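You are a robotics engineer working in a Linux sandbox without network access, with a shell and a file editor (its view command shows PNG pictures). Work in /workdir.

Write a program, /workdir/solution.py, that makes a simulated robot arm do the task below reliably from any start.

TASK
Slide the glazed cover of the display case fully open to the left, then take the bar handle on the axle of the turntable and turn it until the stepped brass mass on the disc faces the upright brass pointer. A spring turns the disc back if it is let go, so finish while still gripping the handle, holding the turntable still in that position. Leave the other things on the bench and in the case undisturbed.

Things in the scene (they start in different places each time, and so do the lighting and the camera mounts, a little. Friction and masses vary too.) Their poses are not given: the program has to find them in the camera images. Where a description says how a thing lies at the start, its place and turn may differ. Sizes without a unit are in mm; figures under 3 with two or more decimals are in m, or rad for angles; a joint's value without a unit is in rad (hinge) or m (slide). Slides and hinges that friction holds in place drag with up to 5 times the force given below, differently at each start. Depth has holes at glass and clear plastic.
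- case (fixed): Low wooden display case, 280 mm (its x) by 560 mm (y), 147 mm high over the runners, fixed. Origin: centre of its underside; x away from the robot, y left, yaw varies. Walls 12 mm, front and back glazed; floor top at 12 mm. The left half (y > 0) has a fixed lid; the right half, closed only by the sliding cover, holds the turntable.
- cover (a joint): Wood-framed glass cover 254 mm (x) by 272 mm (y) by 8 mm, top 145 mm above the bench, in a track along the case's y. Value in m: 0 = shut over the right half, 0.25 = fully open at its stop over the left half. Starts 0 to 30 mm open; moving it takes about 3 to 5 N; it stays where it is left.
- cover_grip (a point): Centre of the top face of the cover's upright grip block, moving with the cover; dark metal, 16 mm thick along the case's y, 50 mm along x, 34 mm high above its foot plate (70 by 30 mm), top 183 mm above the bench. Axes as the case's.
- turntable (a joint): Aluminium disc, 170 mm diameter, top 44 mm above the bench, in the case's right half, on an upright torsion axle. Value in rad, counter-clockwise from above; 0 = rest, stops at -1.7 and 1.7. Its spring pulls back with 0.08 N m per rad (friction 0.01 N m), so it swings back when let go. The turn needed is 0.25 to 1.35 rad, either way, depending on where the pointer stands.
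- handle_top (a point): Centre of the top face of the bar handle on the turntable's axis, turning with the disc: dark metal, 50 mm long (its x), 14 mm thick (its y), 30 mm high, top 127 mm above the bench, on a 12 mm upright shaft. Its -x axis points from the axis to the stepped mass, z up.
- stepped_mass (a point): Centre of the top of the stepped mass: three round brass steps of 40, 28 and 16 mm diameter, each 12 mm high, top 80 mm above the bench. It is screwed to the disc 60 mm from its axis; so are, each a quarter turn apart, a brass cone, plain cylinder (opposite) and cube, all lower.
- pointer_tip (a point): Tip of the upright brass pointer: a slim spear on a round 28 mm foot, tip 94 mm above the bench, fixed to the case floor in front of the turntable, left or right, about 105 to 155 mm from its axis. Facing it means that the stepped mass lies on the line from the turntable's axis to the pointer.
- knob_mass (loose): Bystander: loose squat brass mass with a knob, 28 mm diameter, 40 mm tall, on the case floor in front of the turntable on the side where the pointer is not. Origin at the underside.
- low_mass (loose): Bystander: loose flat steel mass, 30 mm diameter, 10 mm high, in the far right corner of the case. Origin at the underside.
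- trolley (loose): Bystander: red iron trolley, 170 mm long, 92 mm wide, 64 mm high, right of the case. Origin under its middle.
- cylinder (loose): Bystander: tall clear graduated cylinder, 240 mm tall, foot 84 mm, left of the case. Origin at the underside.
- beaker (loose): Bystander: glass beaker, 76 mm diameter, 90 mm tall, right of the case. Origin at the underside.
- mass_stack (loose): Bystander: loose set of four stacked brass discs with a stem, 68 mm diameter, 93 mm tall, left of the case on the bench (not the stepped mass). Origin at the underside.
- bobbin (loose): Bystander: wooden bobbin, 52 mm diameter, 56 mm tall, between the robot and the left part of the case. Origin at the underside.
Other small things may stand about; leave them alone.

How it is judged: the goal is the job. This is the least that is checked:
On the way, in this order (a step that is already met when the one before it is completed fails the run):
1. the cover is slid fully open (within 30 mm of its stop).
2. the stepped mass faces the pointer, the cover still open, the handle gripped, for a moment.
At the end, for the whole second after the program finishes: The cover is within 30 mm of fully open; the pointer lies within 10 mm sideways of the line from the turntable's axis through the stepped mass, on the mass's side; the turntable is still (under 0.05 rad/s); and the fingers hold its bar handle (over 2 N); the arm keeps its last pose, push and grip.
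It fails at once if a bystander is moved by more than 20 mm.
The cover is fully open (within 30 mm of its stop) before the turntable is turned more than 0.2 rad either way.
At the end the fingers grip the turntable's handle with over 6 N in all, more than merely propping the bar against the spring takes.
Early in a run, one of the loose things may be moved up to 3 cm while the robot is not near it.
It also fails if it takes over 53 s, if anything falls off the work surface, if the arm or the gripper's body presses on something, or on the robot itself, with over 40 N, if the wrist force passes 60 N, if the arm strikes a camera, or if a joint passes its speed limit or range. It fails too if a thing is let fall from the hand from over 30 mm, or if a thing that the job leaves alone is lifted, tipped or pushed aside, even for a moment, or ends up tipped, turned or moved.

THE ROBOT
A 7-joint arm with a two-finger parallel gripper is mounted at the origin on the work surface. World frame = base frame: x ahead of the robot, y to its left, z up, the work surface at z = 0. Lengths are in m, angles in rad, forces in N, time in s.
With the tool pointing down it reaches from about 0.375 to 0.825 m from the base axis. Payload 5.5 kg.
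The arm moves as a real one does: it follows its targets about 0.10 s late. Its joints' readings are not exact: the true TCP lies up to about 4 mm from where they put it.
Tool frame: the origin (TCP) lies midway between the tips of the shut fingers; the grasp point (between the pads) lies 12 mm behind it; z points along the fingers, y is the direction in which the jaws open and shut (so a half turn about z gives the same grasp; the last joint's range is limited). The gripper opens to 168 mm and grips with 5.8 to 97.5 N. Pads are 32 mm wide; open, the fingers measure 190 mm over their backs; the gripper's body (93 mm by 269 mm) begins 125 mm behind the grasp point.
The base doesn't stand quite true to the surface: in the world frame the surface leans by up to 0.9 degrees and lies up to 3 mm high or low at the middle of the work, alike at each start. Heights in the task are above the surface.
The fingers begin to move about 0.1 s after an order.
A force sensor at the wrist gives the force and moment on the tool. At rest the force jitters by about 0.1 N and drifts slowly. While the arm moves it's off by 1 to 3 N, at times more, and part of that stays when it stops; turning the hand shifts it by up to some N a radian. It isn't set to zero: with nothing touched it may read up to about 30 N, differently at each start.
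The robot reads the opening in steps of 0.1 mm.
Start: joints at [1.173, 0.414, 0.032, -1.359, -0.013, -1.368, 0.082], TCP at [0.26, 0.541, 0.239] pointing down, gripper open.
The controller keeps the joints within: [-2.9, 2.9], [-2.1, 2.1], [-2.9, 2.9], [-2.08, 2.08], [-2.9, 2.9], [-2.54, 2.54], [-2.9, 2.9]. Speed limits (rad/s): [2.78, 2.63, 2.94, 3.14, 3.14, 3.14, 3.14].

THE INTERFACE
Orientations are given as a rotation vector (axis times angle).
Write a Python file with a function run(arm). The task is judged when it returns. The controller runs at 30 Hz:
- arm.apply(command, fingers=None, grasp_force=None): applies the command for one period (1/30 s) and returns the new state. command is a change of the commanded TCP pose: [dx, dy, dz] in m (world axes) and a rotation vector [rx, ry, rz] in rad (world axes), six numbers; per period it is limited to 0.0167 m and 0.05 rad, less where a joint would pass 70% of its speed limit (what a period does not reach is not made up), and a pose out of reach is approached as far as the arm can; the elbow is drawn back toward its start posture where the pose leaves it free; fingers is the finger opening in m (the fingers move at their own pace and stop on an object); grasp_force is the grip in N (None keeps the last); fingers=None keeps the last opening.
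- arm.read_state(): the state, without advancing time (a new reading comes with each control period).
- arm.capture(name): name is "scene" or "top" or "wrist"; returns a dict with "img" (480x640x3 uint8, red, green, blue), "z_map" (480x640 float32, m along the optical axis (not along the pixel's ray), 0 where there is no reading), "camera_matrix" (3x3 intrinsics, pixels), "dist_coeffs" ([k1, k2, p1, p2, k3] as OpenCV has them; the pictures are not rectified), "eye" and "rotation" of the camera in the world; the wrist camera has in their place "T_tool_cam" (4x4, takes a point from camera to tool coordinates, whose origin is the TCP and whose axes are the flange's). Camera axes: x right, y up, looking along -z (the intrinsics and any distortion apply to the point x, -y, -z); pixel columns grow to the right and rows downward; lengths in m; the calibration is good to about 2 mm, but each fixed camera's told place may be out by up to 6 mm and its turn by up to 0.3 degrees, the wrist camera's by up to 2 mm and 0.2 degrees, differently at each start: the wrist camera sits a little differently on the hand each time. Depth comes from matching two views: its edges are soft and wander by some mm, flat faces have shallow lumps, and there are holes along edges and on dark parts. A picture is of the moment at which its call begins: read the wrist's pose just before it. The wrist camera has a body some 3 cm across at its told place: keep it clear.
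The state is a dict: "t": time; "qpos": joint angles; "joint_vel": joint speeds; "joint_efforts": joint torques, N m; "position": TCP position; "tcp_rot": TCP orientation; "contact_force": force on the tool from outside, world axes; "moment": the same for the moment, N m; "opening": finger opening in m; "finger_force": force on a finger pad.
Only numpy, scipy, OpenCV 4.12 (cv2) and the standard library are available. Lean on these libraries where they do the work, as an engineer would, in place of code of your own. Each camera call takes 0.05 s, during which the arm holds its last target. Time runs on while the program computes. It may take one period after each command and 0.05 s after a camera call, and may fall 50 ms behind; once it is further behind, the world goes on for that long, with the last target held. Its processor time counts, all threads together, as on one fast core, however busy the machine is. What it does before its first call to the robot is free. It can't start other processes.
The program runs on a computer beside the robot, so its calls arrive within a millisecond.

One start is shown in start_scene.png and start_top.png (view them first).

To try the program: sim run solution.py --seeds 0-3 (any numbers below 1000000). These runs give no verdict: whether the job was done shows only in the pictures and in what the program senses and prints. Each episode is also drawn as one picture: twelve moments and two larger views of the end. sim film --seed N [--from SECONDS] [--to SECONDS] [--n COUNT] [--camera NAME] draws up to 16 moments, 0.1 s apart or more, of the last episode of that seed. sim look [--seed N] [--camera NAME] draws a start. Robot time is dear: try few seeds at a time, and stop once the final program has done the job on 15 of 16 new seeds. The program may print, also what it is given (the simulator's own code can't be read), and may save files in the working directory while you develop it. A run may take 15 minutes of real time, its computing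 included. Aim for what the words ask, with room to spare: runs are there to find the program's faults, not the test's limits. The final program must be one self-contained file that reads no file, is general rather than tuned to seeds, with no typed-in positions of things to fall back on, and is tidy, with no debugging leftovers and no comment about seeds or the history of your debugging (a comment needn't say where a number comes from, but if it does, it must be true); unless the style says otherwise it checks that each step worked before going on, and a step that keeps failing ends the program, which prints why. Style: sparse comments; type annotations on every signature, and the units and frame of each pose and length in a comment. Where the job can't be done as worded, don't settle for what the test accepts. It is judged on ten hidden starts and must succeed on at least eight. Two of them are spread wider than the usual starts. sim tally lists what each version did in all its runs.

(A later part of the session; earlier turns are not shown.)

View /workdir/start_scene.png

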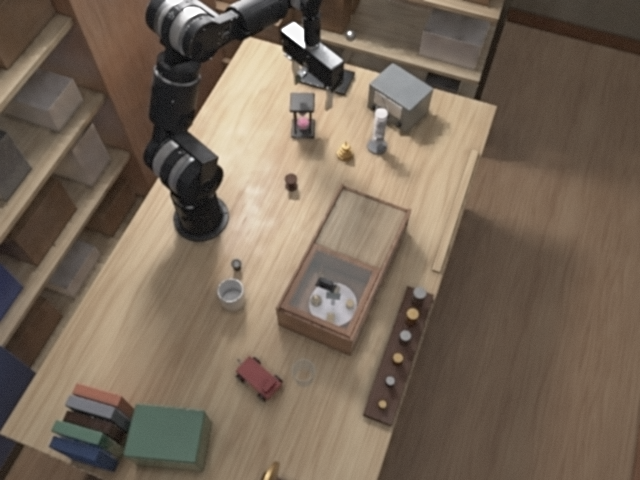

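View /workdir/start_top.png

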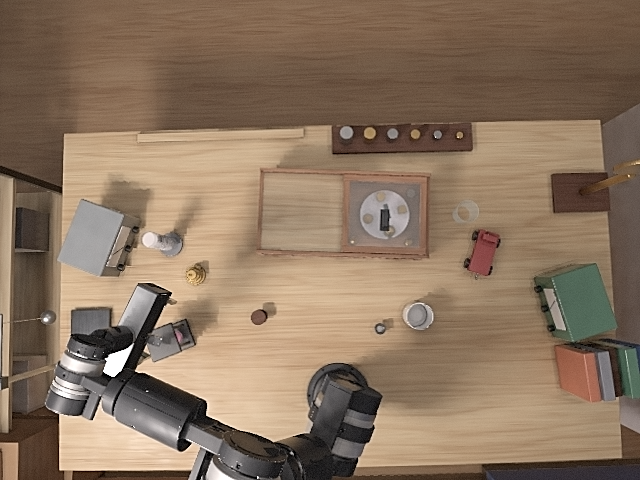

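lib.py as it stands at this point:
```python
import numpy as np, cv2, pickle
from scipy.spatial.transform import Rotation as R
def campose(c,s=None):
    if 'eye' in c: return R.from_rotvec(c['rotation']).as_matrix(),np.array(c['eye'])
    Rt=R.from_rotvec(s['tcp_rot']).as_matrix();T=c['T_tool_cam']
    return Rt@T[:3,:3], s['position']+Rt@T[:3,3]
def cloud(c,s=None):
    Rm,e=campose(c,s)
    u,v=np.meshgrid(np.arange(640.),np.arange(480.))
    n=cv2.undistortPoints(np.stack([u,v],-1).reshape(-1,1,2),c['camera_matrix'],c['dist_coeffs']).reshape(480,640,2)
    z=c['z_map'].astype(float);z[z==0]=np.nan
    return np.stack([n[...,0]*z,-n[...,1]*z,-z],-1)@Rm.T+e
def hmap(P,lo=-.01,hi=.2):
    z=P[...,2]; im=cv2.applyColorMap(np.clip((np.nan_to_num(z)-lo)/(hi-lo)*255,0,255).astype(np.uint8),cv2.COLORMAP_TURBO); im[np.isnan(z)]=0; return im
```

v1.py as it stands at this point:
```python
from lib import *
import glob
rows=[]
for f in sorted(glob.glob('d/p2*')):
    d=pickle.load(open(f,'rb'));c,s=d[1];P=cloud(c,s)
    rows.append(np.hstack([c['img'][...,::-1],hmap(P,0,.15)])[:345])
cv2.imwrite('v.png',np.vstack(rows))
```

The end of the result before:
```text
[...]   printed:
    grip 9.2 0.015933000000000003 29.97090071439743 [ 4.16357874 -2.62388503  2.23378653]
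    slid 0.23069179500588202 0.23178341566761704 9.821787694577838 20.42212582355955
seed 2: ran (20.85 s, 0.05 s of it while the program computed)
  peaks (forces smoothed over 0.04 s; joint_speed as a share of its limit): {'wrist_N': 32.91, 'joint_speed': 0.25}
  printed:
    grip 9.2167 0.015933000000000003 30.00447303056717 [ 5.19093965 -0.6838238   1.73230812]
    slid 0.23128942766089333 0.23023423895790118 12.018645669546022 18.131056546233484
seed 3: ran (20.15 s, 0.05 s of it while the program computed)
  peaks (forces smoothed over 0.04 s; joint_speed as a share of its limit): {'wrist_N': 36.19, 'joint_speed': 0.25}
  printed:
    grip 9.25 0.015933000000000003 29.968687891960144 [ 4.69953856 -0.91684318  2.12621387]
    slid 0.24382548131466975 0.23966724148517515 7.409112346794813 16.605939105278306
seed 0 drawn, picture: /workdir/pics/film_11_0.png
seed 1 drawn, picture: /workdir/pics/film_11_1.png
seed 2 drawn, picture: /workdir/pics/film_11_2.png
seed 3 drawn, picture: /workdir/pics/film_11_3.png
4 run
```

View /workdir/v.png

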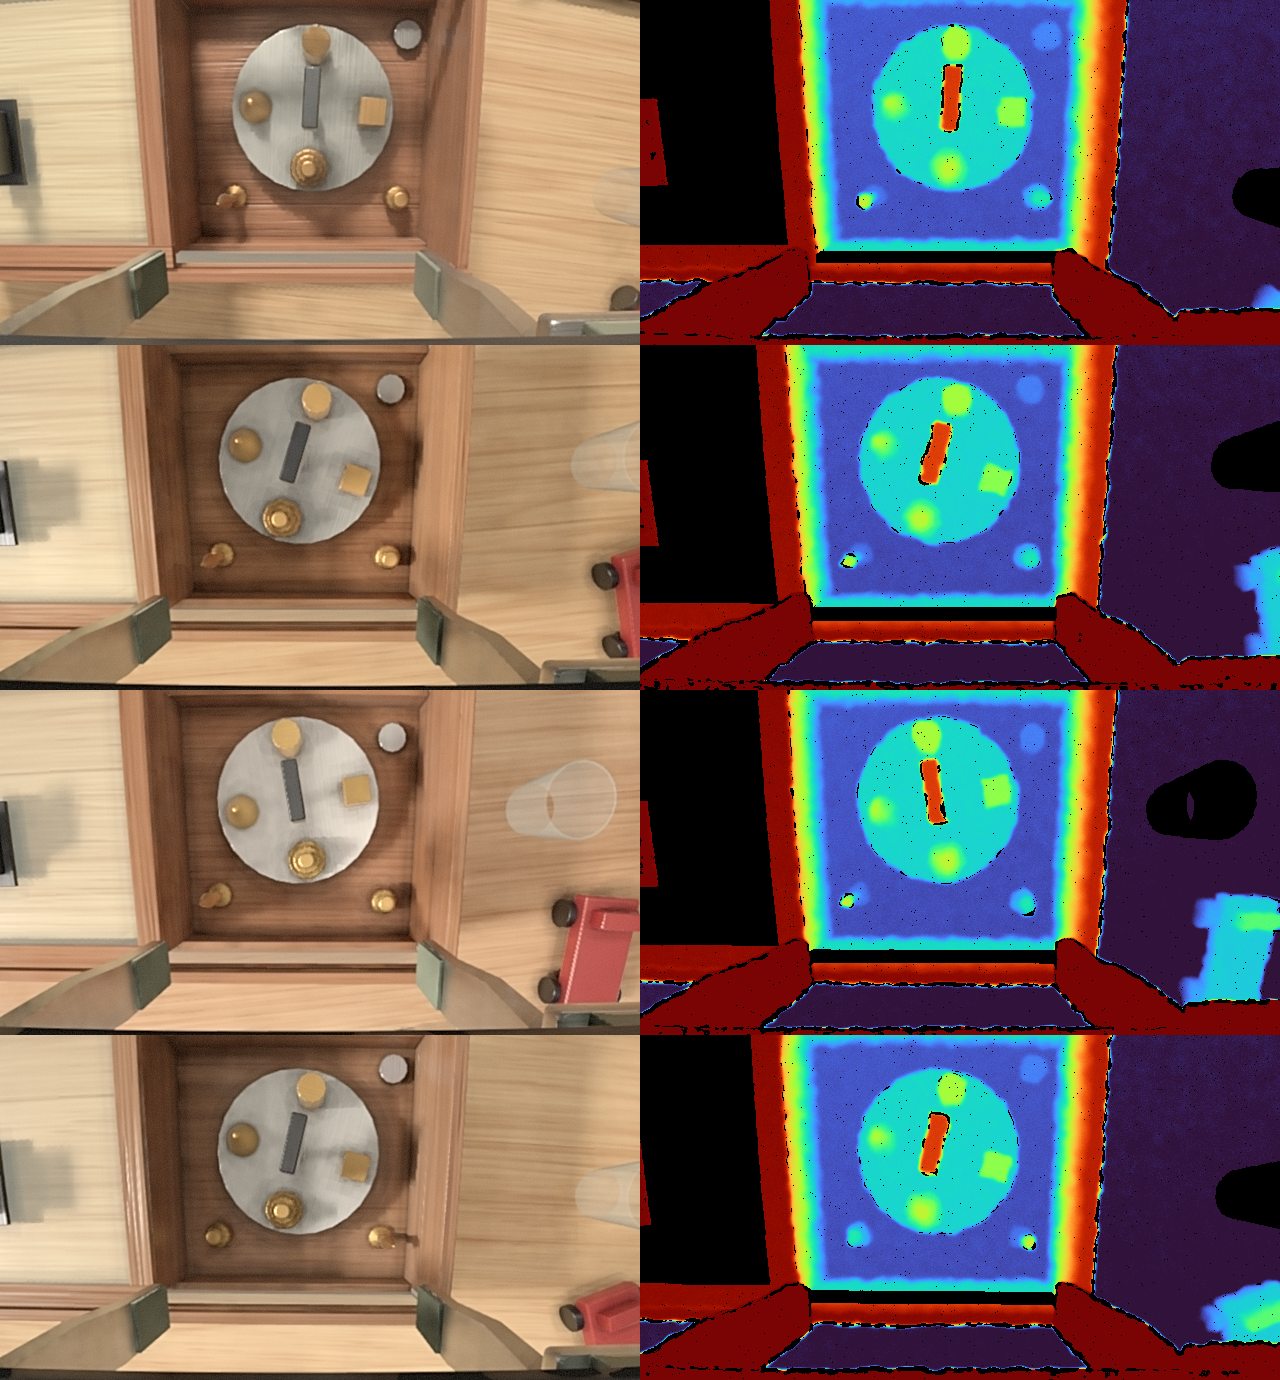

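```bash
cd /workdir; cat > v1.py <<'E'
from lib import *
import glob
np.set_printoptions(suppress=True,linewidth=200,precision=2)
rows=[]
for n,f in enumerate(sorted(glob.glob('d/p2*'))):
    d=pickle.load(open(f,'rb'));L=d['log']
    if n==0:
        for r in L[(L[:,0]>7.5)&(L[:,0]<15.8)]:
            if round(r[0]*30)%4==0 or 13.9<r[0]<15: print(np.r_[r[0],r[1:4]*1000,r[5:8],r[11]*1000,r[12],(r[13:16]-r[1:4])*1000])
    row=[]
    for k in 0,1:
        c,s=d[k];P=cloud(c,s);pos,yaw=d['case'];Q=(P-pos)@R.from_euler('z',yaw).as_matrix()
        m=(Q[...,0]<-.04)&(Q[...,0]>-.11)&(abs(abs(Q[...,1]+.135)-.08)<.035)&(Q[...,2]<.1)&(Q[...,2]>.066)
        from scipy import ndimage as ndi
        l,nn=ndi.label(ndi.binary_dilation(m))
        for i in range(1,nn+1):
            q=Q[m&(l==i)]
            if len(q)>3 and np.ptp(q[:,0])<.03:
                print(n,k,len(q),q.mean(0)*1000,q[:,2].max());v,u=np.argwhere(m&(l==i)).mean(0).astype(int);uv=u,v
        u,v=uv
        row+= [cv2.resize(a[v-27:v+27,u-27:u+27],None,fx=6,fy=6,interpolation=0) for a in (c['img'][...,::-1],hmap(P,0,.11))]
    rows.append(np.hstack(row))
cv2.imwrite('v.png',np.vstack(rows))
E
python3 v1.py
```

View /workdir/v.png

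View /workdir/pics/film_11_0.png

```text
[  7.6  626.14 -78.2  160.38  -0.11  -0.09  -0.29  50.05   0.    -0.07   0.    -0.1 ]
[  7.73 626.51 -78.18 160.76   0.03  -0.18  -0.08  50.05   0.    -0.44  -0.02  -0.48]
[  7.87 626.94 -78.2  161.14   0.07   0.    -0.03  47.52   0.    -0.87   0.01  -0.86]
[  8.   627.39 -78.23 161.5    0.25  -0.08   0.1   22.7    0.    -1.32   0.03  -1.22]
[  8.13 627.4  -78.99 161.61   4.45  -3.36   1.69  16.07   7.99  -1.24   0.67  -1.34]
[  8.27 627.41 -78.98 161.61   3.73  -3.39   2.02  16.07   7.99  -1.06   0.54  -1.3 ]
[  8.4  627.41 -78.98 161.59   1.22  -2.58   6.35  16.07   7.99  -1.     0.44  -1.12]
[  8.53 627.41 -78.97 161.6    1.78  -2.82   6.05  16.07   7.99  -0.95   0.35  -0.95]
[  8.67 627.4  -78.97 161.61   2.36  -2.93   4.63  16.07   7.99  -0.88   0.25  -0.79]
[  8.93 627.39 -78.98 161.61   4.04  -3.27   3.37  15.93  29.98  -0.64   0.06  -0.52]
[  9.07 627.38 -78.97 161.61   3.83  -2.82   2.71  15.93  29.97  -0.5   -0.05  -0.42]
[  9.2  627.38 -78.97 161.61   4.16  -2.62   2.23  15.93  29.97  -0.36  -0.15  -0.34]
[  9.33 627.38 -78.97 161.61   4.52  -3.61   1.56  15.93  29.97  -0.39   0.85  -0.29]
[  9.47 627.33 -78.87 161.63  16.52  -8.39  -9.27  15.93  29.99  -0.46   3.71  -0.39]
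[  9.6  627.17 -77.53 161.62  18.84  -8.2   -6.93  15.93  30.02  -0.25   7.25  -0.72]
[  9.73 626.7  -73.36 161.61  15.92  -8.86  -1.89  15.93  30.05   0.03   9.77  -0.87]
[  9.87 625.92 -66.39 161.6   13.35  -9.29  -0.15  15.93  30.06   0.28  11.16  -0.89]
[ 10.   624.96 -57.73 161.6   11.91  -9.13   0.31  15.93  30.06   0.45  12.38  -0.89]
[ 10.13 623.84 -47.61 161.59  10.83  -9.74   1.48  15.93  30.07   0.59  13.48  -0.86]
[ 10.27 622.57 -36.16 161.58   9.75 -10.26   1.89  15.93  30.07   0.68  14.4   -0.8 ]
[ 10.4  621.17 -23.6  161.57   8.77  -9.89   0.84  15.93  30.08   0.77  15.13  -0.75]
[ 10.53 619.68 -10.2  161.57   7.56  -9.94   0.45  15.93  30.08   0.83  15.69  -0.71]
[ 10.67 618.12   3.83 161.55   6.73  -9.89   1.1   15.93  30.08   0.88  16.05  -0.69]
[ 10.8  616.52  18.2  161.54   6.14  -9.13   0.98  15.93  30.09   0.9   16.22  -0.65]
[ 10.93 614.91  32.69 161.53   6.48  -9.64   1.37  15.93  30.09   0.93  16.18  -0.61]
[ 11.07 613.31  47.01 161.52   5.24  -9.66   1.1   15.93  30.1    0.99  15.95  -0.56]
[ 11.2  611.76  60.9  161.5    5.03  -9.79   1.38  15.93  30.1    1.05  15.52  -0.52]
[ 11.33 610.3   74.08 161.48   2.39  -9.11   3.58  15.93  30.11   1.08  14.93  -0.47]
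[ 11.47 608.95  86.32 161.46   1.43 -10.41   7.    15.93  30.11   1.09  14.19  -0.35]
[ 11.6  607.7   97.31 161.44   6.71  -9.14   8.15  15.93  30.12   1.18  13.39  -0.09]
[ 11.73 606.6  107.01 161.46  14.56  -9.07  -0.73  15.93  30.12   1.56  12.43   0.13]
[ 11.87 605.64 115.74 161.51  17.7   -8.3  -25.34  15.93  30.09   2.2   10.81  -0.28]
[ 12.   604.93 122.42 161.46   6.48  -9.74  -9.76  15.93  30.08   2.72   9.47  -0.88]
[ 12.13 604.45 126.98 161.44  -0.54  -9.91  -1.22  15.93  30.08   2.84   8.32  -0.95]
[ 12.27 604.12 129.91 161.44  -0.64  -9.53  -1.6   15.93  30.08   2.99   6.85  -0.95]
[ 12.4  603.97 131.25 161.44  -0.78 -10.37  -1.    15.93  30.08   3.01   6.57  -0.96]
[ 12.53 603.84 132.46 161.43  -1.2  -10.17  -0.45  15.93  30.08   2.98   6.68  -0.96]
[ 12.67 603.66 133.98 161.43  -1.26  -9.83   0.15  15.93  30.07   2.98   6.49  -0.96]
[ 12.8  603.5  135.48 161.43  -1.5  -10.    -0.2   15.93  30.07   2.96   6.3   -0.96]
[ 12.93 603.33 136.97 161.43  -1.02  -9.86  -0.19  15.93  30.07   2.96   6.13  -0.95]
[ 13.07 603.17 138.43 161.43  -1.27 -10.17   0.03  15.93  30.07   2.95   5.99  -0.95]
[ 13.2  603.01 139.9  161.42  -1.63 -10.26   0.29  15.93  30.06   2.93   5.85  -0.95]
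[ 13.33 602.84 141.35 161.42  -1.08  -9.93   0.11  15.93  30.06   2.92   5.72  -0.94]
[ 13.47 602.68 142.79 161.42  -1.23 -10.21   0.48  15.93  30.06   2.91   5.6   -0.94]
[ 13.6  602.53 144.22 161.42  -1.21 -10.26   0.17  15.93  30.06   2.89   5.5   -0.94]
[ 13.73 602.37 145.65 161.42  -1.24  -9.87  -0.04  15.93  30.06   2.88   5.39  -0.93]
[ 13.87 602.21 147.06 161.41  -1.    -9.79  -0.21  15.93  30.06   2.88   5.3   -0.93]
[ 13.93 602.13 147.76 161.41  -1.39  -9.79  -0.16  15.93  30.06   2.87   5.26  -0.93]
[ 13.97 602.09 148.12 161.41  -1.49  -9.73  -0.06  15.93  30.06   2.87   5.23  -0.93]
[ 14.   602.06 148.47 161.41  -1.26 -10.02   0.14  15.93  30.06   2.86   5.22  -0.93]
[ 14.03 602.02 148.81 161.41  -1.3   -9.96   0.09  15.93  30.06   2.85   5.2   -0.93]
[ 14.07 601.97 149.16 161.41  -1.39 -10.1    0.39  15.93  30.06   2.85   5.18  -0.93]
[ 14.1  601.93 149.52 161.4   -1.4   -9.81   0.29  15.93  30.06   2.85   5.16  -0.92]
[ 14.13 601.9  149.87 161.41  -1.29  -9.93   0.19  15.93  30.06   2.84   5.14  -0.92]
[ 14.17 601.86 150.22 161.41  -1.03  -9.94   0.76  15.93  30.06   2.84   5.12  -0.92]
[ 14.2  601.84 150.31 161.41   2.44 -20.28  -0.77  15.93  30.07   2.82   5.36  -0.93]
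[ 14.23 601.84 150.3  161.4    1.62 -18.08  -0.31  15.93  30.08   3.05   3.38  -0.92]
[ 14.27 601.85 150.28 161.4   -0.13 -13.14   1.12  15.93  30.08   3.04   3.41  -0.92]
[ 14.3  601.85 150.25 161.4   -0.91  -8.91   0.51  15.93  30.08   3.04   3.43  -0.92]
[ 14.33 601.85 150.26 161.4   -0.96  -8.99   0.58  15.93  30.08   3.03   3.42  -0.92]
[ 14.37 601.85 150.26 161.41  -1.01  -8.84   0.53  15.93  30.08   3.03   3.42  -0.92]
[ 14.4  601.86 150.26 161.41  -0.98  -8.82   0.61  15.93  30.08   3.03   3.43  -0.92]
[ 14.43 601.86 150.26 161.4   -0.98  -8.86   0.5   15.93  30.08   3.03   3.42  -0.92]
[ 14.5  601.85 150.26 161.41  -1.04  -8.72   0.48  15.93  30.08   3.04   3.42  -0.92]
[ 14.53 601.86 150.25 161.41  -1.41  -6.34   0.25  15.93  30.08   3.03   3.43  -0.92]
[ 14.57 601.8  150.62 161.4   -1.14   0.41  -0.45  18.47   0.     3.09   3.06  -0.91]
[ 14.6  601.81 151.14 161.45  -0.12   0.52  -0.34  23.41   0.     3.08   2.54  -0.96]
[ 14.63 601.98 151.64 161.53   0.11   0.5   -0.12  29.47   0.     2.91   2.04  -1.04]
[ 14.67 602.24 152.01 161.61   0.31   0.43   0.13  36.24   0.     2.65   1.67  -1.12]
[ 14.7  602.52 152.25 161.63   0.58   0.37  -0.07  42.72   0.     2.37   1.43  -1.15]
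[ 14.73 602.75 152.39 161.59   0.27   0.33   0.16  46.39   0.     2.14   1.29  -1.1 ]
[ 14.77 602.92 152.48 161.47   0.45   0.25  -0.05  48.22   0.     1.97   1.2   -0.99]
[ 14.8  603.02 152.56 161.32   0.41   0.12  -0.09  49.07   0.     1.87   1.12  -0.83]
[ 14.83 603.06 152.64 161.14   0.38   0.23  -0.02  49.63   0.     1.83   1.04  -0.65]
[ 14.87 603.07 152.75 160.97   0.18   0.2   -0.06  49.77   0.     1.82   0.93  -0.48]
[ 14.9  603.08 152.87 160.82   0.22   0.29  -0.19  49.91   0.     1.81   0.81  -0.34]
[ 14.93 603.08 152.99 160.72  -0.03   0.4   -0.05  49.91   0.     1.81   0.69  -0.23]
[ 14.97 603.09 153.11 160.65   0.05   0.26  -0.03  49.91   0.     1.8    0.57  -0.17]
[ 15.07 603.47 153.42 160.62   0.21   0.22   0.01  50.05   0.     1.42   0.26  -0.13]
[ 15.2  604.98 153.92 161.59   0.97   0.01  -2.02  50.05   0.     0.11  -0.21  10.52]
[ 15.33 603.9  153.2  175.05   0.03  -0.52  -2.94  50.05   0.     1.7    0.61  25.12]
[ 15.47 605.59 154.79 205.58  -0.45  -0.46  -0.09  50.05   0.     0.51  -0.88  22.66]
[ 15.6  607.77 156.95 232.37  -0.24   0.12   1.97  50.05   0.    -1.46  -3.     7.5 ]
[ 15.73 607.43 156.08 239.78  -0.61   0.43  -0.57  50.05   0.    -1.12  -2.14   0.08]
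0 0 105 [-77.6  -60.37  77.91] 0.08883791841229388
0 1 127 [-77.22 -61.79  76.73] 0.08913094272790117
1 0 101 [-91.24 -46.67  75.9 ] 0.08599836468521865
1 1 82 [-92.41 -46.97  76.95] 0.08706717504943245
2 0 80 [-84.47 -40.67  75.69] 0.0859651456646029
2 1 80 [-86.43 -42.08  77.22] 0.0897863637681085
3 0 89 [ -80.06 -227.25   75.67] 0.08468764820354907
3 1 100 [ -79.88 -226.3    77.13] 0.08734682575236608
```

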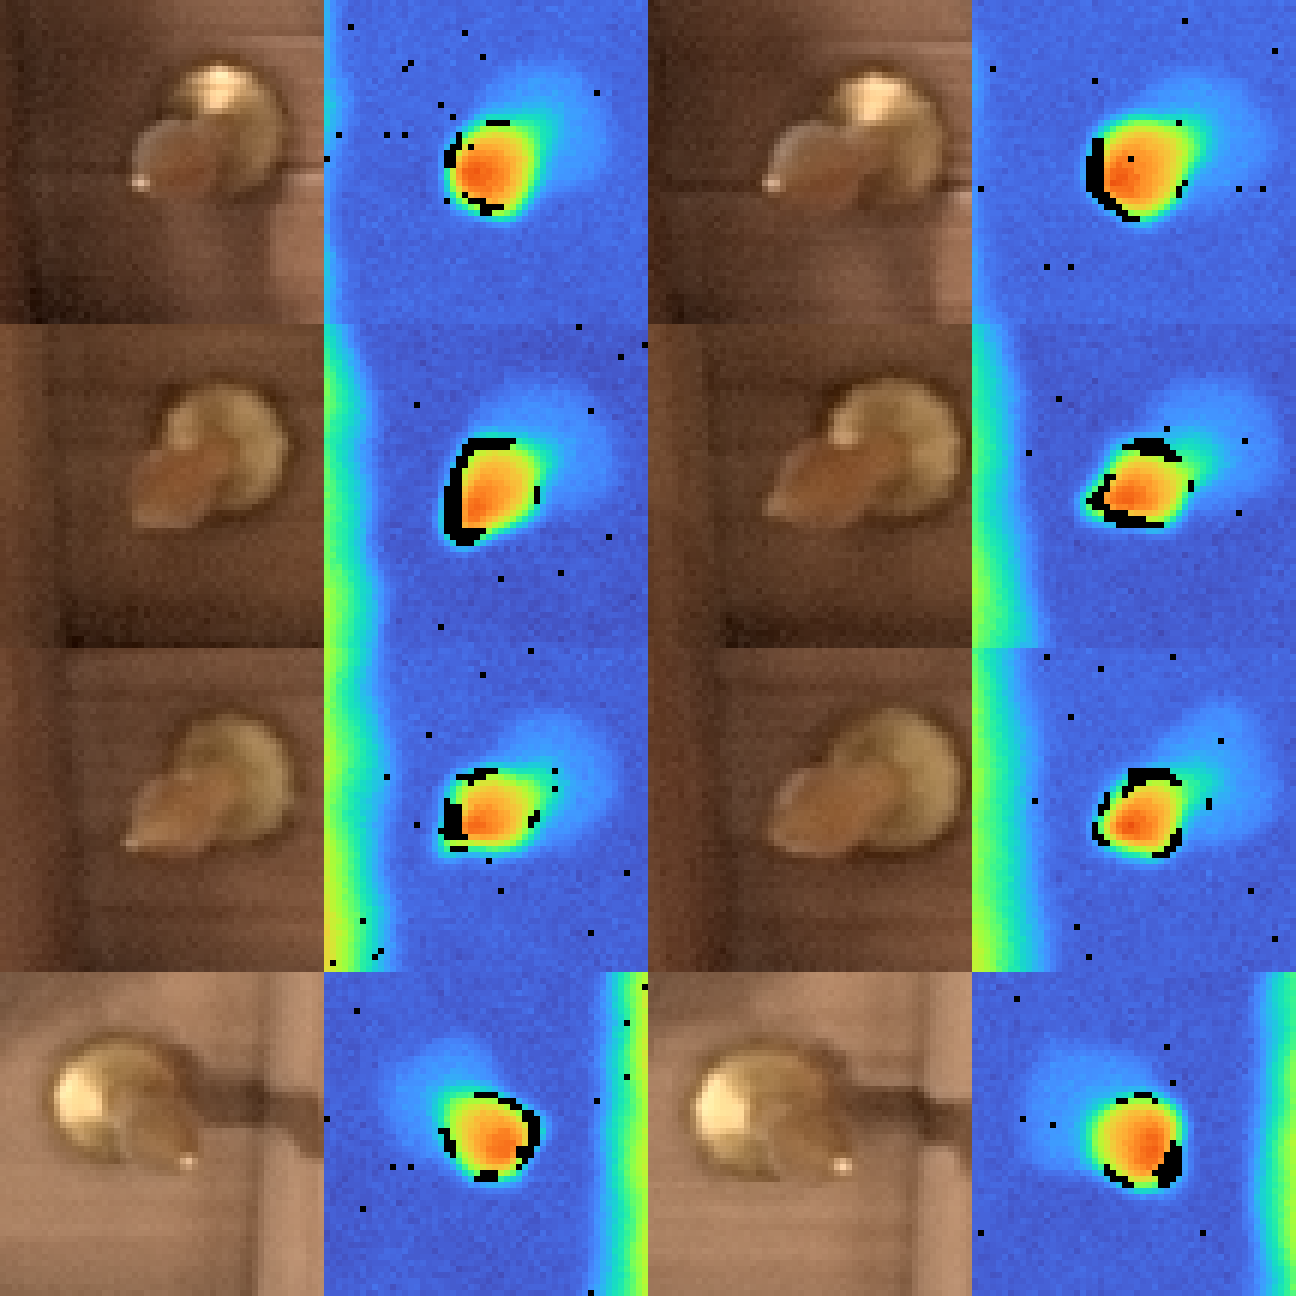

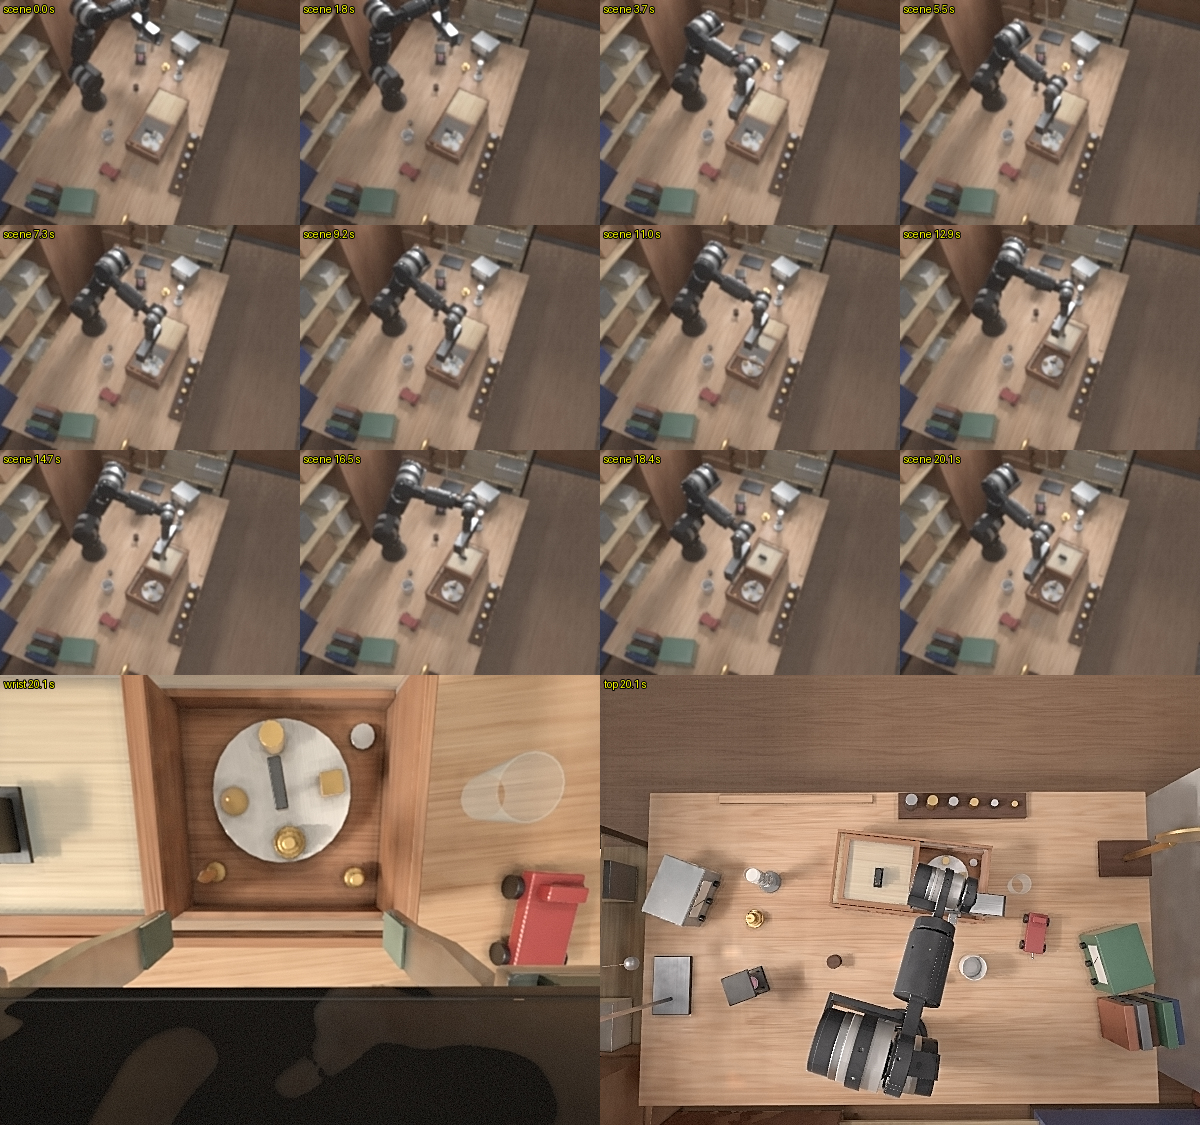

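```bash
cd /workdir; cat > solution.py <<'E'
"""Open the display case, then turn its turntable until the stepped mass faces the pointer.

Lengths are in m, angles in rad, forces in N. Poses are in the world frame unless a comment says otherwise.
"""
from __future__ import annotations

from dataclasses import dataclass
from typing import Any, Callable, TypeVar

import cv2
import numpy as np
from scipy import ndimage, optimize
from scipy.spatial.transform import Rotation

T = TypeVar("T")

DT = 1 / 30  # s
TRIES = 3

# Sizes, m
CASE_LENGTH = 0.560  # along the case's y
PANE_SIZE = np.array([0.214, 0.232])  # case x, y: the glass inside the cover's frame
COVER_TRAVEL = 0.250
PANE_OPEN_Y = 0.114  # case y of the pane's centre with the cover at its stop
GRIP_THICKNESS = 0.016
HANDLE_THICKNESS = 0.014
DISC_RADIUS = 0.085
MASS_ORBIT = 0.060  # from the turntable's axis to each mass
JAWS_WIDE = 0.168
JAWS_READY = 0.050

# Heights above the bench, m
COVER_TOP = 0.145
GRIP_TOP = 0.183
HANDLE_TOP = 0.127
DISC_TOP = 0.044

# TCP heights, m, world z
TRAVEL_Z = 0.33
COVER_LOOK_Z = 0.26
INSIDE_LOOK_Z = 0.22


class StepFailed(RuntimeError):
    pass


def heading(yaw: float) -> np.ndarray:
    """Level unit vector, world frame, for a yaw in rad."""
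    return np.array([np.cos(yaw), np.sin(yaw), 0.0])


def bearing(vector: np.ndarray) -> float:
    return float(np.arctan2(vector[1], vector[0]))


def wrap(angle: float, period: float = 2 * np.pi) -> float:
    return (angle + period / 2) % period - period / 2


@dataclass
class Pose:
    pos: np.ndarray  # m, world
    yaw: float  # rad, about world z

    def moved(self, x: float, y: float, z: float = 0.0) -> Pose:
        """This pose shifted along its own axes, m."""
        return Pose(self.pos + x * heading(self.yaw) + y * heading(self.yaw + np.pi / 2) + [0, 0, z], self.yaw)

    def at_height(self, z: float) -> Pose:
        """This pose at a world height, m."""
        return Pose(np.r_[self.pos[:2], z], self.yaw)

    def local(self, points: np.ndarray) -> np.ndarray:
        """World points in this frame, m."""
        return (points - self.pos) @ Rotation.from_euler("z", self.yaw).as_matrix()


@dataclass
class Turntable:
    handle: Pose  # centre of the handle's top; its -x points to the stepped mass
    goal_yaw: float  # rad, world: the handle's yaw when the stepped mass faces the pointer
    pointer: np.ndarray  # m, world


# Perception


class View:
    """One depth picture as world points."""

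    def __init__(self, arm: Any, name: str) -> None:
        state = arm.read_state()
        shot = arm.capture(name)
        SHOTS.append((name,shot,state))#DBG
        if name == "wrist":
            tool = Rotation.from_rotvec(state["tcp_rot"]).as_matrix()
            mount = np.asarray(shot["T_tool_cam"])  # camera to tool, m
            rot, eye = tool @ mount[:3, :3], state["position"] + tool @ mount[:3, 3]
        else:
            rot, eye = Rotation.from_rotvec(shot["rotation"]).as_matrix(), np.asarray(shot["eye"])
        depth = shot["z_map"]  # m, along the optical axis
        pixels = np.indices(depth.shape, np.float32)[::-1].reshape(2, -1).T.copy()
        xy = cv2.undistortPoints(pixels[:, None], shot["camera_matrix"], shot["dist_coeffs"])[:, 0]
        self.eye = eye  # m, world
        self.rays = (np.c_[xy[:, 0], -xy[:, 1], -np.ones(len(xy))] @ rot.T).reshape(*depth.shape, 3)
        self.holes = depth == 0
        self.points = eye + self.rays * np.where(self.holes, np.nan, depth)[..., None]  # m, world
        self.z = self.points[..., 2]

    def on_level(self, mask: np.ndarray, z: float) -> np.ndarray:
        """World points, m, where the masked pixels' rays meet the level at world height z."""
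        rays = self.rays[mask]
        return self.eye + rays * (z - self.eye[2]) / rays[:, 2:]

    def distance_to(self, point: np.ndarray) -> np.ndarray:
        """Each pixel's level distance, m, from a world point."""
        return np.hypot(self.points[..., 0] - point[0], self.points[..., 1] - point[1])


def blobs(mask: np.ndarray, min_pixels: int) -> list[np.ndarray]:
    """Connected parts of a mask, largest first."""
    labels, _ = ndimage.label(mask)
    sizes = np.bincount(labels.ravel())
    return [labels == i for i in np.argsort(-sizes) if i and sizes[i] >= min_pixels]


def find_pane(view: View, near_yaw: float) -> tuple[Pose, np.ndarray]:
    """The centre of the cover's glass, which is a hole in the depth, and its pixels; near_yaw in rad, world."""
    for blob in blobs(ndimage.binary_opening(view.holes, np.ones((7, 7))), 1500):
        blob = ndimage.binary_fill_holes(blob)
        frame = ndimage.binary_dilation(blob, iterations=5) & ~blob & (np.abs(view.z - COVER_TOP) < 0.025)
        if frame.sum() < 200:
            continue
        z = np.median(view.z[frame])
        points = view.on_level(blob, z)
        centre, _, degrees = cv2.minAreaRect(points[:, :2].astype(np.float32))
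        pane = Pose(np.r_[centre, z], near_yaw + wrap(np.radians(degrees) - near_yaw, np.pi / 2))
        if np.abs(np.ptp(pane.local(points)[:, :2], axis=0) - PANE_SIZE).max() < 0.015:
            return pane, blob
    raise StepFailed("the cover's glass is not in view")


def find_cover(view: View) -> tuple[Pose, float]:
    """From the top camera: the pane's centre, and the travel in m that is left to the cover's stop."""
    pane, pixels = find_pane(view, 0.0)
    local = pane.local(view.points)
    top = (np.abs(local[..., 2]) < 0.04) & (np.abs(local[..., 0]) < 0.10)
    for blob in blobs(ndimage.binary_closing(top | pixels, iterations=2), 2000):
        if (blob & pixels).any():
            right, left = np.percentile(local[blob & top][:, 1], [0.5, 99.5])  # m, pane y
            if abs(left - right - CASE_LENGTH) < 0.03:
                return pane, min((left + right) / 2 + PANE_OPEN_Y, COVER_TRAVEL)
    raise StepFailed("the ends of the case are not in view")


def find_grip(view: View, near_yaw: float) -> Pose:
    """The centre of the top of the cover's grip block, with the case's yaw; near_yaw in rad, world."""
    pane, pixels = find_pane(view, near_yaw)
    top = pixels & (np.abs(view.z - pane.pos[2] - (GRIP_TOP - COVER_TOP)) < 0.010)
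    if top.sum() < 150:
        raise StepFailed("the cover's grip is not in view")
    low, middle, high = np.percentile(pane.local(view.points[top]), [2, 50, 98], axis=0)
    return pane.moved(*(low + high)[:2] / 2, middle[2])


def find_disc(view: View, near: np.ndarray) -> np.ndarray:
    """The centre of the disc's top, m, world, from its rim; near is a world point over the disc."""
    around = view.distance_to(near) < 0.13
    raised = blobs(around & (view.z > DISC_TOP - 0.016) & (view.z < DISC_TOP + 0.045), 5000)
    if not raised:
        raise StepFailed("the disc is not in view")
    disc = max(raised, key=lambda blob: (blob & (view.distance_to(near) < 0.06)).sum())
    z = np.median(view.z[disc & (np.abs(view.z - DISC_TOP) < 0.012)])
    filled = ndimage.binary_fill_holes(disc)
    rim = view.on_level(filled & ~ndimage.binary_erosion(filled), z)[:, :2]

    def misfit(circle: np.ndarray) -> np.ndarray:
        return np.linalg.norm(rim - circle[:2], axis=1) - circle[2]

    start = np.r_[np.median(view.points[disc], axis=0)[:2], DISC_RADIUS]
    circle = optimize.least_squares(misfit, start, loss="cauchy", f_scale=0.001).x
    if abs(circle[2] - DISC_RADIUS) > 0.005 or np.mean(np.abs(misfit(circle)) < 0.003) < 0.4:
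        raise StepFailed("the disc's rim is not clear")
    return np.r_[circle[:2], z]


def mass_points(view: View, disc: np.ndarray, yaw: float) -> np.ndarray:
    """World points, m, of the mass that stands near a world bearing from the disc's centre."""
    height = view.z - disc[2]
    mask = (view.distance_to(disc + MASS_ORBIT * heading(yaw)) < 0.028) & (height > 0.014) & (height < 0.045)
    found = blobs(mask, 80)
    if not found:
        raise StepFailed("a mass on the disc is not in view")
    return view.points[found[0]]


def find_handle(view: View, disc: np.ndarray) -> Pose:
    """The centre of the handle's top, -x toward the stepped mass; disc is the disc's centre, m, world."""
    top = (view.distance_to(disc) < 0.035) & (np.abs(view.z - disc[2] - (HANDLE_TOP - DISC_TOP)) < 0.008)
    if top.sum() < 150:
        raise StepFailed("the handle is not in view")
    points = view.points[top]
    yaw = bearing(np.linalg.eigh(np.cov(points[:, :2].T))[1][:, 1])

    # The masses at the bar's two ends give a longer line than the bar does; the stepped one is the higher.
    ends = [mass_points(view, disc, yaw + turn) for turn in (0.0, np.pi)]
    plain, stepped = sorted(ends, key=lambda mass: np.percentile(mass[:, 2], 97))
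    print('   ends',[np.percentile(m[:,2],97).round(4)-disc[2].round(4) for m in (plain,stepped)],np.degrees(wrap(yaw-bearing(plain.mean(axis=0) - stepped.mean(axis=0)),np.pi)).round(1),(1000*(points.mean(0)-disc)).round(1))#DBG
    return Pose(np.r_[disc[:2], np.median(points[:, 2])], bearing(plain.mean(axis=0) - stepped.mean(axis=0)))


def find_pointer(view: View, disc: Pose) -> np.ndarray:
    """The pointer's head, m, world: the one slim thing in front of the disc that is taller than the knob mass."""
    local = disc.local(view.points)
    reach, height = view.distance_to(disc.pos), local[..., 2]
    high = (reach > DISC_RADIUS + 0.005) & (reach < 0.19) & (local[..., 0] < 0) & (height > 0.020)
    for blob in blobs(high, 25):
        points = view.points[blob]
        head = points.mean(axis=0)
        slim = np.ptp(points[:, :2], axis=0).max() < 0.03
        foot = (view.distance_to(head) < 0.014) & (height > -0.029) & (height < -0.010)
        if slim and 0.030 < height[blob].max() < 0.060 and foot.sum() > 30:
            return head
    raise StepFailed("the pointer is not in view")


def find_turntable(view: View, near: Pose) -> Turntable:
    """near lies over the disc and has the case's yaw."""
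    disc = find_disc(view, near.pos)
    pointer = find_pointer(view, Pose(disc, near.yaw))
    return Turntable(find_handle(view, disc), bearing(disc - pointer), pointer)


# Motion


def eased(seconds: float) -> np.ndarray:
    """Each period's share of a move that starts and ends at rest."""
    return np.diff(0.5 - 0.5 * np.cos(np.linspace(0, np.pi, int(seconds / DT) + 2)))


def give_way(force: np.ndarray) -> np.ndarray:
    """Shift for one period, m, world, that yields to a force in N, world, above the sensor's error."""
    size = np.linalg.norm(force)
    return force / max(size, 1e-6) * np.clip(size - 2.5, 0.0, 20.0) * 0.0006 * DT


class Hand:
    """Moves the tool, which points down throughout."""

    def __init__(self, arm: Any) -> None:
        self.arm = arm
        self.state = arm.read_state()
        self.zero = np.array(self.state["contact_force"])  # N, world

    def pose(self) -> Pose:
        """The TCP, with the yaw of the tool's x axis."""
        x_axis = Rotation.from_rotvec(self.state["tcp_rot"]).as_matrix()[:, 0]
        return Pose(np.array(self.state["position"]), bearing(x_axis))

    def force(self) -> np.ndarray:
        """Force on the tool since the last tare, N, world."""
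        return self.state["contact_force"] - self.zero

    def step(self, shift: np.ndarray, turn: float = 0.0) -> None:
        """One period: shift in m, world; turn in rad about world z."""
        self.state = self.arm.apply(np.r_[shift, 0.0, 0.0, turn])
        LOG.append(np.r_[self.state['t'],self.state['position'],self.pose().yaw,self.force(),self.state['moment'],self.state['opening'],self.state['finger_force'],self.state['qpos']])#DBG

    def wait(self, seconds: float, yielding: bool = False) -> None:
        for _ in range(round(seconds / DT)):
            self.step(give_way(self.force()) if yielding else np.zeros(3))

    def tare(self) -> None:
        readings = []
        for _ in range(5):
            self.wait(DT)
            readings.append(self.state["contact_force"])
        self.zero = np.mean(readings, axis=0)

    def jaws(self, opening: float, force: float | None = None) -> None:
        """Order a finger opening in m and a grip in N."""
        self.state = self.arm.apply(np.zeros(6), fingers=opening, grasp_force=force)

    def holds(self, thickness: float, tolerance: float) -> bool:
        """Whether the fingers press on something of this thickness; both figures in m."""
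        return abs(self.state["opening"] - thickness) < tolerance and self.state["finger_force"] > 8.0

    def move(self, goal: Pose, speed: float = 0.2, force_limit: float = 25.0) -> None:
        """Go straight to the goal at a mean speed in m/s; stop short if the force passes the limit, N."""
        for _ in range(TRIES):
            shift, turn = goal.pos - self.pose().pos, wrap(goal.yaw - self.pose().yaw)
            for share in eased(max(np.linalg.norm(shift) / speed, abs(turn) / 0.7, 0.4)):
                self.step(shift * share, turn * share)
                if np.linalg.norm(self.force()) > force_limit:
                    self.step(-4 * shift * share)
                    raise StepFailed("the hand met something on its way")
            self.wait(0.3)
            if np.linalg.norm(goal.pos - self.pose().pos) < 0.003 and abs(wrap(goal.yaw - self.pose().yaw)) < 0.01:
                return
        raise StepFailed(f"the arm does not reach {goal.pos.round(3)}")

    def let_go(self, z: float) -> None:
        """Release whatever is held and rise to a world height in m."""
        if self.state["opening"] < JAWS_READY - 0.005:
            self.jaws(JAWS_READY)
            self.wait(0.5)
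        if self.pose().pos[2] < z - 0.005:
            self.move(self.pose().at_height(z), speed=0.15, force_limit=50.0)
        self.tare()

    def look(self, pose: Pose) -> View:
        """A wrist picture from a TCP pose, with the fingers out of the way."""
        self.jaws(JAWS_WIDE)
        self.move(pose)
        for _ in range(30):
            if self.state["opening"] > JAWS_WIDE - 0.005:
                break
            self.wait(DT)
        return View(self.arm, "wrist")


# The job


def retried(name: str, step: Callable[[int], T]) -> T:
    """Run a step, which is given the number of the try, until it works."""
    for attempt in range(TRIES):
        try:
            return step(attempt)
        except StepFailed as error:
            reason = error
            print(f"{name}, try {attempt + 1}: {error}")
    raise StepFailed(f"{name} failed {TRIES} times: {reason}")


def take_bar(hand: Hand, top: Pose, thickness: float, grip: float) -> None:
    """Grip a bar from above: top is the centre of its top face, thickness in m, grip in N."""
    hand.jaws(JAWS_READY)
    hand.move(top.moved(0, 0, max(hand.pose().pos[2] - top.pos[2] - 0.03, 0.02)), speed=0.15)
    hand.move(top.moved(0, 0, 0.012), speed=0.12)
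    hand.tare()
    hand.move(top.moved(0, 0, -0.024), speed=0.04, force_limit=10.0)
    hand.tare()
    hand.jaws(0.0, 8.0)
    hand.wait(0.7, yielding=True)
    hand.jaws(0.0, grip)
    hand.wait(0.4, yielding=True)
    print('grip',hand.state['t'],hand.state['opening'],hand.state['finger_force'],hand.force().round(1))#DBG
    if not hand.holds(thickness, 0.003):
        raise StepFailed(f"the fingers shut to {hand.state['opening'] * 1000:.1f} mm, not on the bar")


def slide_to_stop(hand: Hand, case_yaw: float, distance: float) -> None:
    """Slide the gripped cover left until it meets its stop, which is expected after distance, m."""
    left = heading(case_yaw + np.pi / 2)

    def advance(length: float) -> float:
        """Go on by a length in m, yielding across the track; returns the drag in N."""
        force = hand.force()
        hand.step(left * length + give_way(force - (force @ left) * left))
        if np.linalg.norm(hand.force()) > 45.0:
            hand.step(-left * 0.005)
            raise StepFailed("the cover jams")
        return -hand.force() @ left

    quick = max(distance - 0.015, 0.0)
    for share in eased(max(quick / 0.055, 0.5)):
        advance(quick * share)
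    drags = []
    for _ in range(100):
        drags.append(advance(0.012 * DT))
        if len(drags) > 10 and drags[-1] > np.median(drags) + 6.0:
            break
    print('slid',len(drags),distance,np.median(drags),drags[-1])#DBG
    hand.step(-left * 0.002)
    hand.wait(0.2)


def open_cover(hand: Hand, pane: Pose, travel: float) -> Pose:
    """Slide the cover, whose pane is roughly at the pose, by travel in m; returns the grip's open pose."""

    def locate(near: Pose) -> Pose:
        return retried("Finding the grip", lambda attempt: find_grip(
            hand.look(near.moved(-0.065, 0.0).at_height(COVER_LOOK_Z + 0.025 * attempt)), near.yaw))

    grip = locate(pane.moved(-0.02, 0.0))
    goal = grip.moved(0.0, travel)

    def slide(attempt: int) -> Pose:
        nonlocal grip
        try:
            take_bar(hand, grip, GRIP_THICKNESS, 16.0)
            slide_to_stop(hand, grip.yaw, -goal.local(grip.pos)[1])
        except StepFailed as error:
            print(f"Sliding the cover: {error}")
        hand.let_go(COVER_LOOK_Z)
        grip = locate(hand.pose())
        short = -goal.local(grip.pos)[1]
        print('short',short)#DBG
        if short > 0.012:
            raise StepFailed(f"the cover is {short * 1000:.0f} mm short of its stop")
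        return grip

    return retried("Opening the cover", slide)


def survey(hand: Hand, well: Pose, attempt: int) -> Turntable:
    """Measure the turntable from two places; well is the middle of the case's open half."""
    z = INSIDE_LOOK_Z + 0.015 * attempt
    first = find_turntable(hand.look(well.moved(-0.11 + 0.01 * attempt, 0.0).at_height(z)), well)
    between = Pose((first.handle.pos + first.pointer) / 2, well.yaw)
    second = find_turntable(hand.look(between.moved(-0.07, 0.0).at_height(z)), well)
    handle_gap, goal_gap = wrap(second.handle.yaw - first.handle.yaw), wrap(second.goal_yaw - first.goal_yaw)
    print('survey',np.degrees([first.handle.yaw,handle_gap,first.goal_yaw,goal_gap]).round(2),(1000*(second.handle.pos-first.handle.pos)).round(1),well.local(first.handle.pos).round(3),np.linalg.norm((first.pointer-first.handle.pos)[:2]).round(3))#DBG
    if abs(handle_gap) > 0.08 or abs(goal_gap) > 0.04:
        raise StepFailed("two views of the turntable disagree")
    handle = Pose((first.handle.pos + second.handle.pos) / 2, first.handle.yaw + handle_gap / 2)
    table = Turntable(handle, first.goal_yaw + goal_gap / 2, (first.pointer + second.pointer) / 2)
    if abs(wrap(table.goal_yaw - handle.yaw)) > 1.65:
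        raise StepFailed("the pointer lies beyond the turntable's stops")
    return table


def turn_to(hand: Hand, yaw: float) -> None:
    """Turn the gripped handle to a world yaw in rad, yielding to its axle."""
    for _ in range(TRIES):
        turn = wrap(yaw - hand.pose().yaw)
        for share in eased(max(abs(turn) / 0.4, 0.3)):
            hand.step(give_way(hand.force()), turn * share)
            if np.linalg.norm(hand.force()) > 40.0:
                raise StepFailed("the handle binds")
        hand.wait(0.5, yielding=True)
        if abs(wrap(yaw - hand.pose().yaw)) < 0.005:
            return
    raise StepFailed("the hand does not reach the angle")


def set_turntable(hand: Hand, well: Pose) -> None:
    def set_once(attempt: int) -> None:
        if attempt:
            hand.let_go(INSIDE_LOOK_Z)
        table = retried("Measuring the turntable", lambda number: survey(hand, well, number))
        take_bar(hand, table.handle, HANDLE_THICKNESS, 30.0)
        turn_to(hand, table.goal_yaw)
        hand.wait(1.0)
        View(hand.arm,'wrist');print('end',hand.state['opening'],hand.state['finger_force'],hand.force().round(1),np.degrees(hand.pose().yaw-table.goal_yaw),table.handle.local(hand.pose().pos).round(4));hand.wait(1.)#DBG
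        # A bar that lay askew between the flat pads would hold them further apart.
        if not hand.holds(HANDLE_THICKNESS, 0.0008):
            raise StepFailed("the handle does not lie square in the fingers")

    retried("Turning the turntable", set_once)


def run(arm: Any) -> None:
    hand = Hand(arm)
    try:
        pane, travel = retried("Finding the case", lambda _: find_cover(View(arm, "top")))
        hand.let_go(TRAVEL_Z)
        hand.move(pane.moved(-0.085, 0.0).at_height(TRAVEL_Z), speed=0.25)
        grip = open_cover(hand, pane, travel)
        set_turntable(hand, grip.moved(0.02, -COVER_TRAVEL))
        print("The cover is open and the stepped mass is held facing the pointer.")
    except StepFailed as error:
        print(f"Stopped: {error}")
    import pickle;pickle.dump((SHOTS,np.array(LOG)),open(f'/workdir/d/r_{SHOTS[0][1]["eye"][0]:.5f}.pkl','wb'));print(f'r_{SHOTS[0][1]["eye"][0]:.5f}')#DBG
LOG=[];SHOTS=[]#DBG
E
cat > off.py <<'E'
import glob,pickle,numpy as np,time
from solution import *
class A:
    def __init__(s,c,st): s.c,s.st=c,st
    def read_state(s): return s.st
    def capture(s,n): return s.c
if __name__=='__main__':
  for f in sorted(glob.glob('d/p0*')+glob.glob('d/p1*')):
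    d=pickle.load(open(f,'rb'));t=time.time();print(f,find_cover(View(A(d['top'],None),'top')),time.time()-t)
  for f in sorted(glob.glob('d/p2*')):
    d=pickle.load(open(f,'rb'));case=Pose(*d['case'])
    for k in 0,1:
        t=time.time();T=find_turntable(View(A(*d[k]),'wrist'),case.moved(0,-.136))
        print(f,case.local(T.handle.pos).round(4),np.degrees([T.handle.yaw,T.goal_yaw]).round(2),round(time.time()-t,2))
E
python3 off.py
```

```text
d/p0_1799221566.585.pkl (Pose(pos=array([ 0.64201307, -0.08391944,  0.14872827]), yaw=np.float64(-0.09943990510052325)), np.float64(0.2311246117177419)) 0.0827479362487793
d/p0_1799221566.589.pkl (Pose(pos=array([ 0.64023238, -0.06892848,  0.14160425]), yaw=np.float64(0.10878725930918665)), np.float64(0.23136141722681813)) 0.07105684280395508
d/p0_1799221566.595.pkl (Pose(pos=array([ 0.61954463, -0.10401382,  0.14845085]), yaw=np.float64(0.023145967878150375)), np.float64(0.24338073266426485)) 0.06733965873718262
d/p1_0.3717.pkl (Pose(pos=array([ 0.6403963 , -0.06897679,  0.14061044]), yaw=np.float64(0.1087872676315651)), np.float64(0.23085431769912163)) 0.06659555435180664
d/p1_0.3831.pkl (Pose(pos=array([ 0.64163935, -0.08375902,  0.15107628]), yaw=np.float64(-0.09943977194246845)), np.float64(0.23123325890341723)) 0.06682205200195312
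d/p1_0.3893.pkl (Pose(pos=array([ 0.588772  , -0.16260754,  0.14105017]), yaw=np.float64(-0.11944756858001604)), np.float64(0.23301150861607658)) 0.0692598819732666
   ends [np.float64(0.0319), np.float64(0.03609999999999999)] 0.2 [-0.8 -0.8 81.9]
d/p2_0.3717.pkl [ 0.0161 -0.1492  0.1286] [  2.69 -37.38] 0.1
   ends [np.float64(0.0317), np.float64(0.035300000000000005)] 0.7 [-0.1 -0.2 82.1]
d/p2_0.3717.pkl [ 0.016  -0.1496  0.1288] [  2.71 -37.21] 0.1
   ends [np.float64(0.0316), np.float64(0.036699999999999997)] -2.5 [-2.3  0.1 81.9]
d/p2_0.3831.pkl [ 0.008  -0.1384  0.1271] [-23.39 -47.99] 0.09
   ends [np.float64(0.03150000000000001), np.float64(0.036)] 1.0 [-1.2 -0.8 81.9]
d/p2_0.3831.pkl [ 0.0077 -0.1384  0.1273] [-23.16 -47.69] 0.11
   ends [np.float64(0.0318), np.float64(0.0361)] 0.8 [-1.8 -0.3 81.9]
d/p2_0.3893.pkl [ 0.0154 -0.1325  0.1278] [  3.38 -49.18] 0.09
   ends [np.float64(0.031700000000000006), np.float64(0.0359)] -1.4 [-1.4 -0.1 82. ]
d/p2_0.3893.pkl [ 0.0154 -0.1325  0.1282] [  2.61 -48.13] 0.1
   ends [np.float64(0.0321), np.float64(0.0362)] -0.5 [-1.5 -0.  82.2]
d/p2_0.3961.pkl [ 0.0092 -0.1327  0.128 ] [-12.13  48.06] 0.09
   ends [np.float64(0.031700000000000006), np.float64(0.036199999999999996)] -0.6 [-0.4 -1.  82.1]
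d/p2_0.3961.pkl [ 0.0088 -0.1322  0.1281] [-12.19  48.08] 0.11
```

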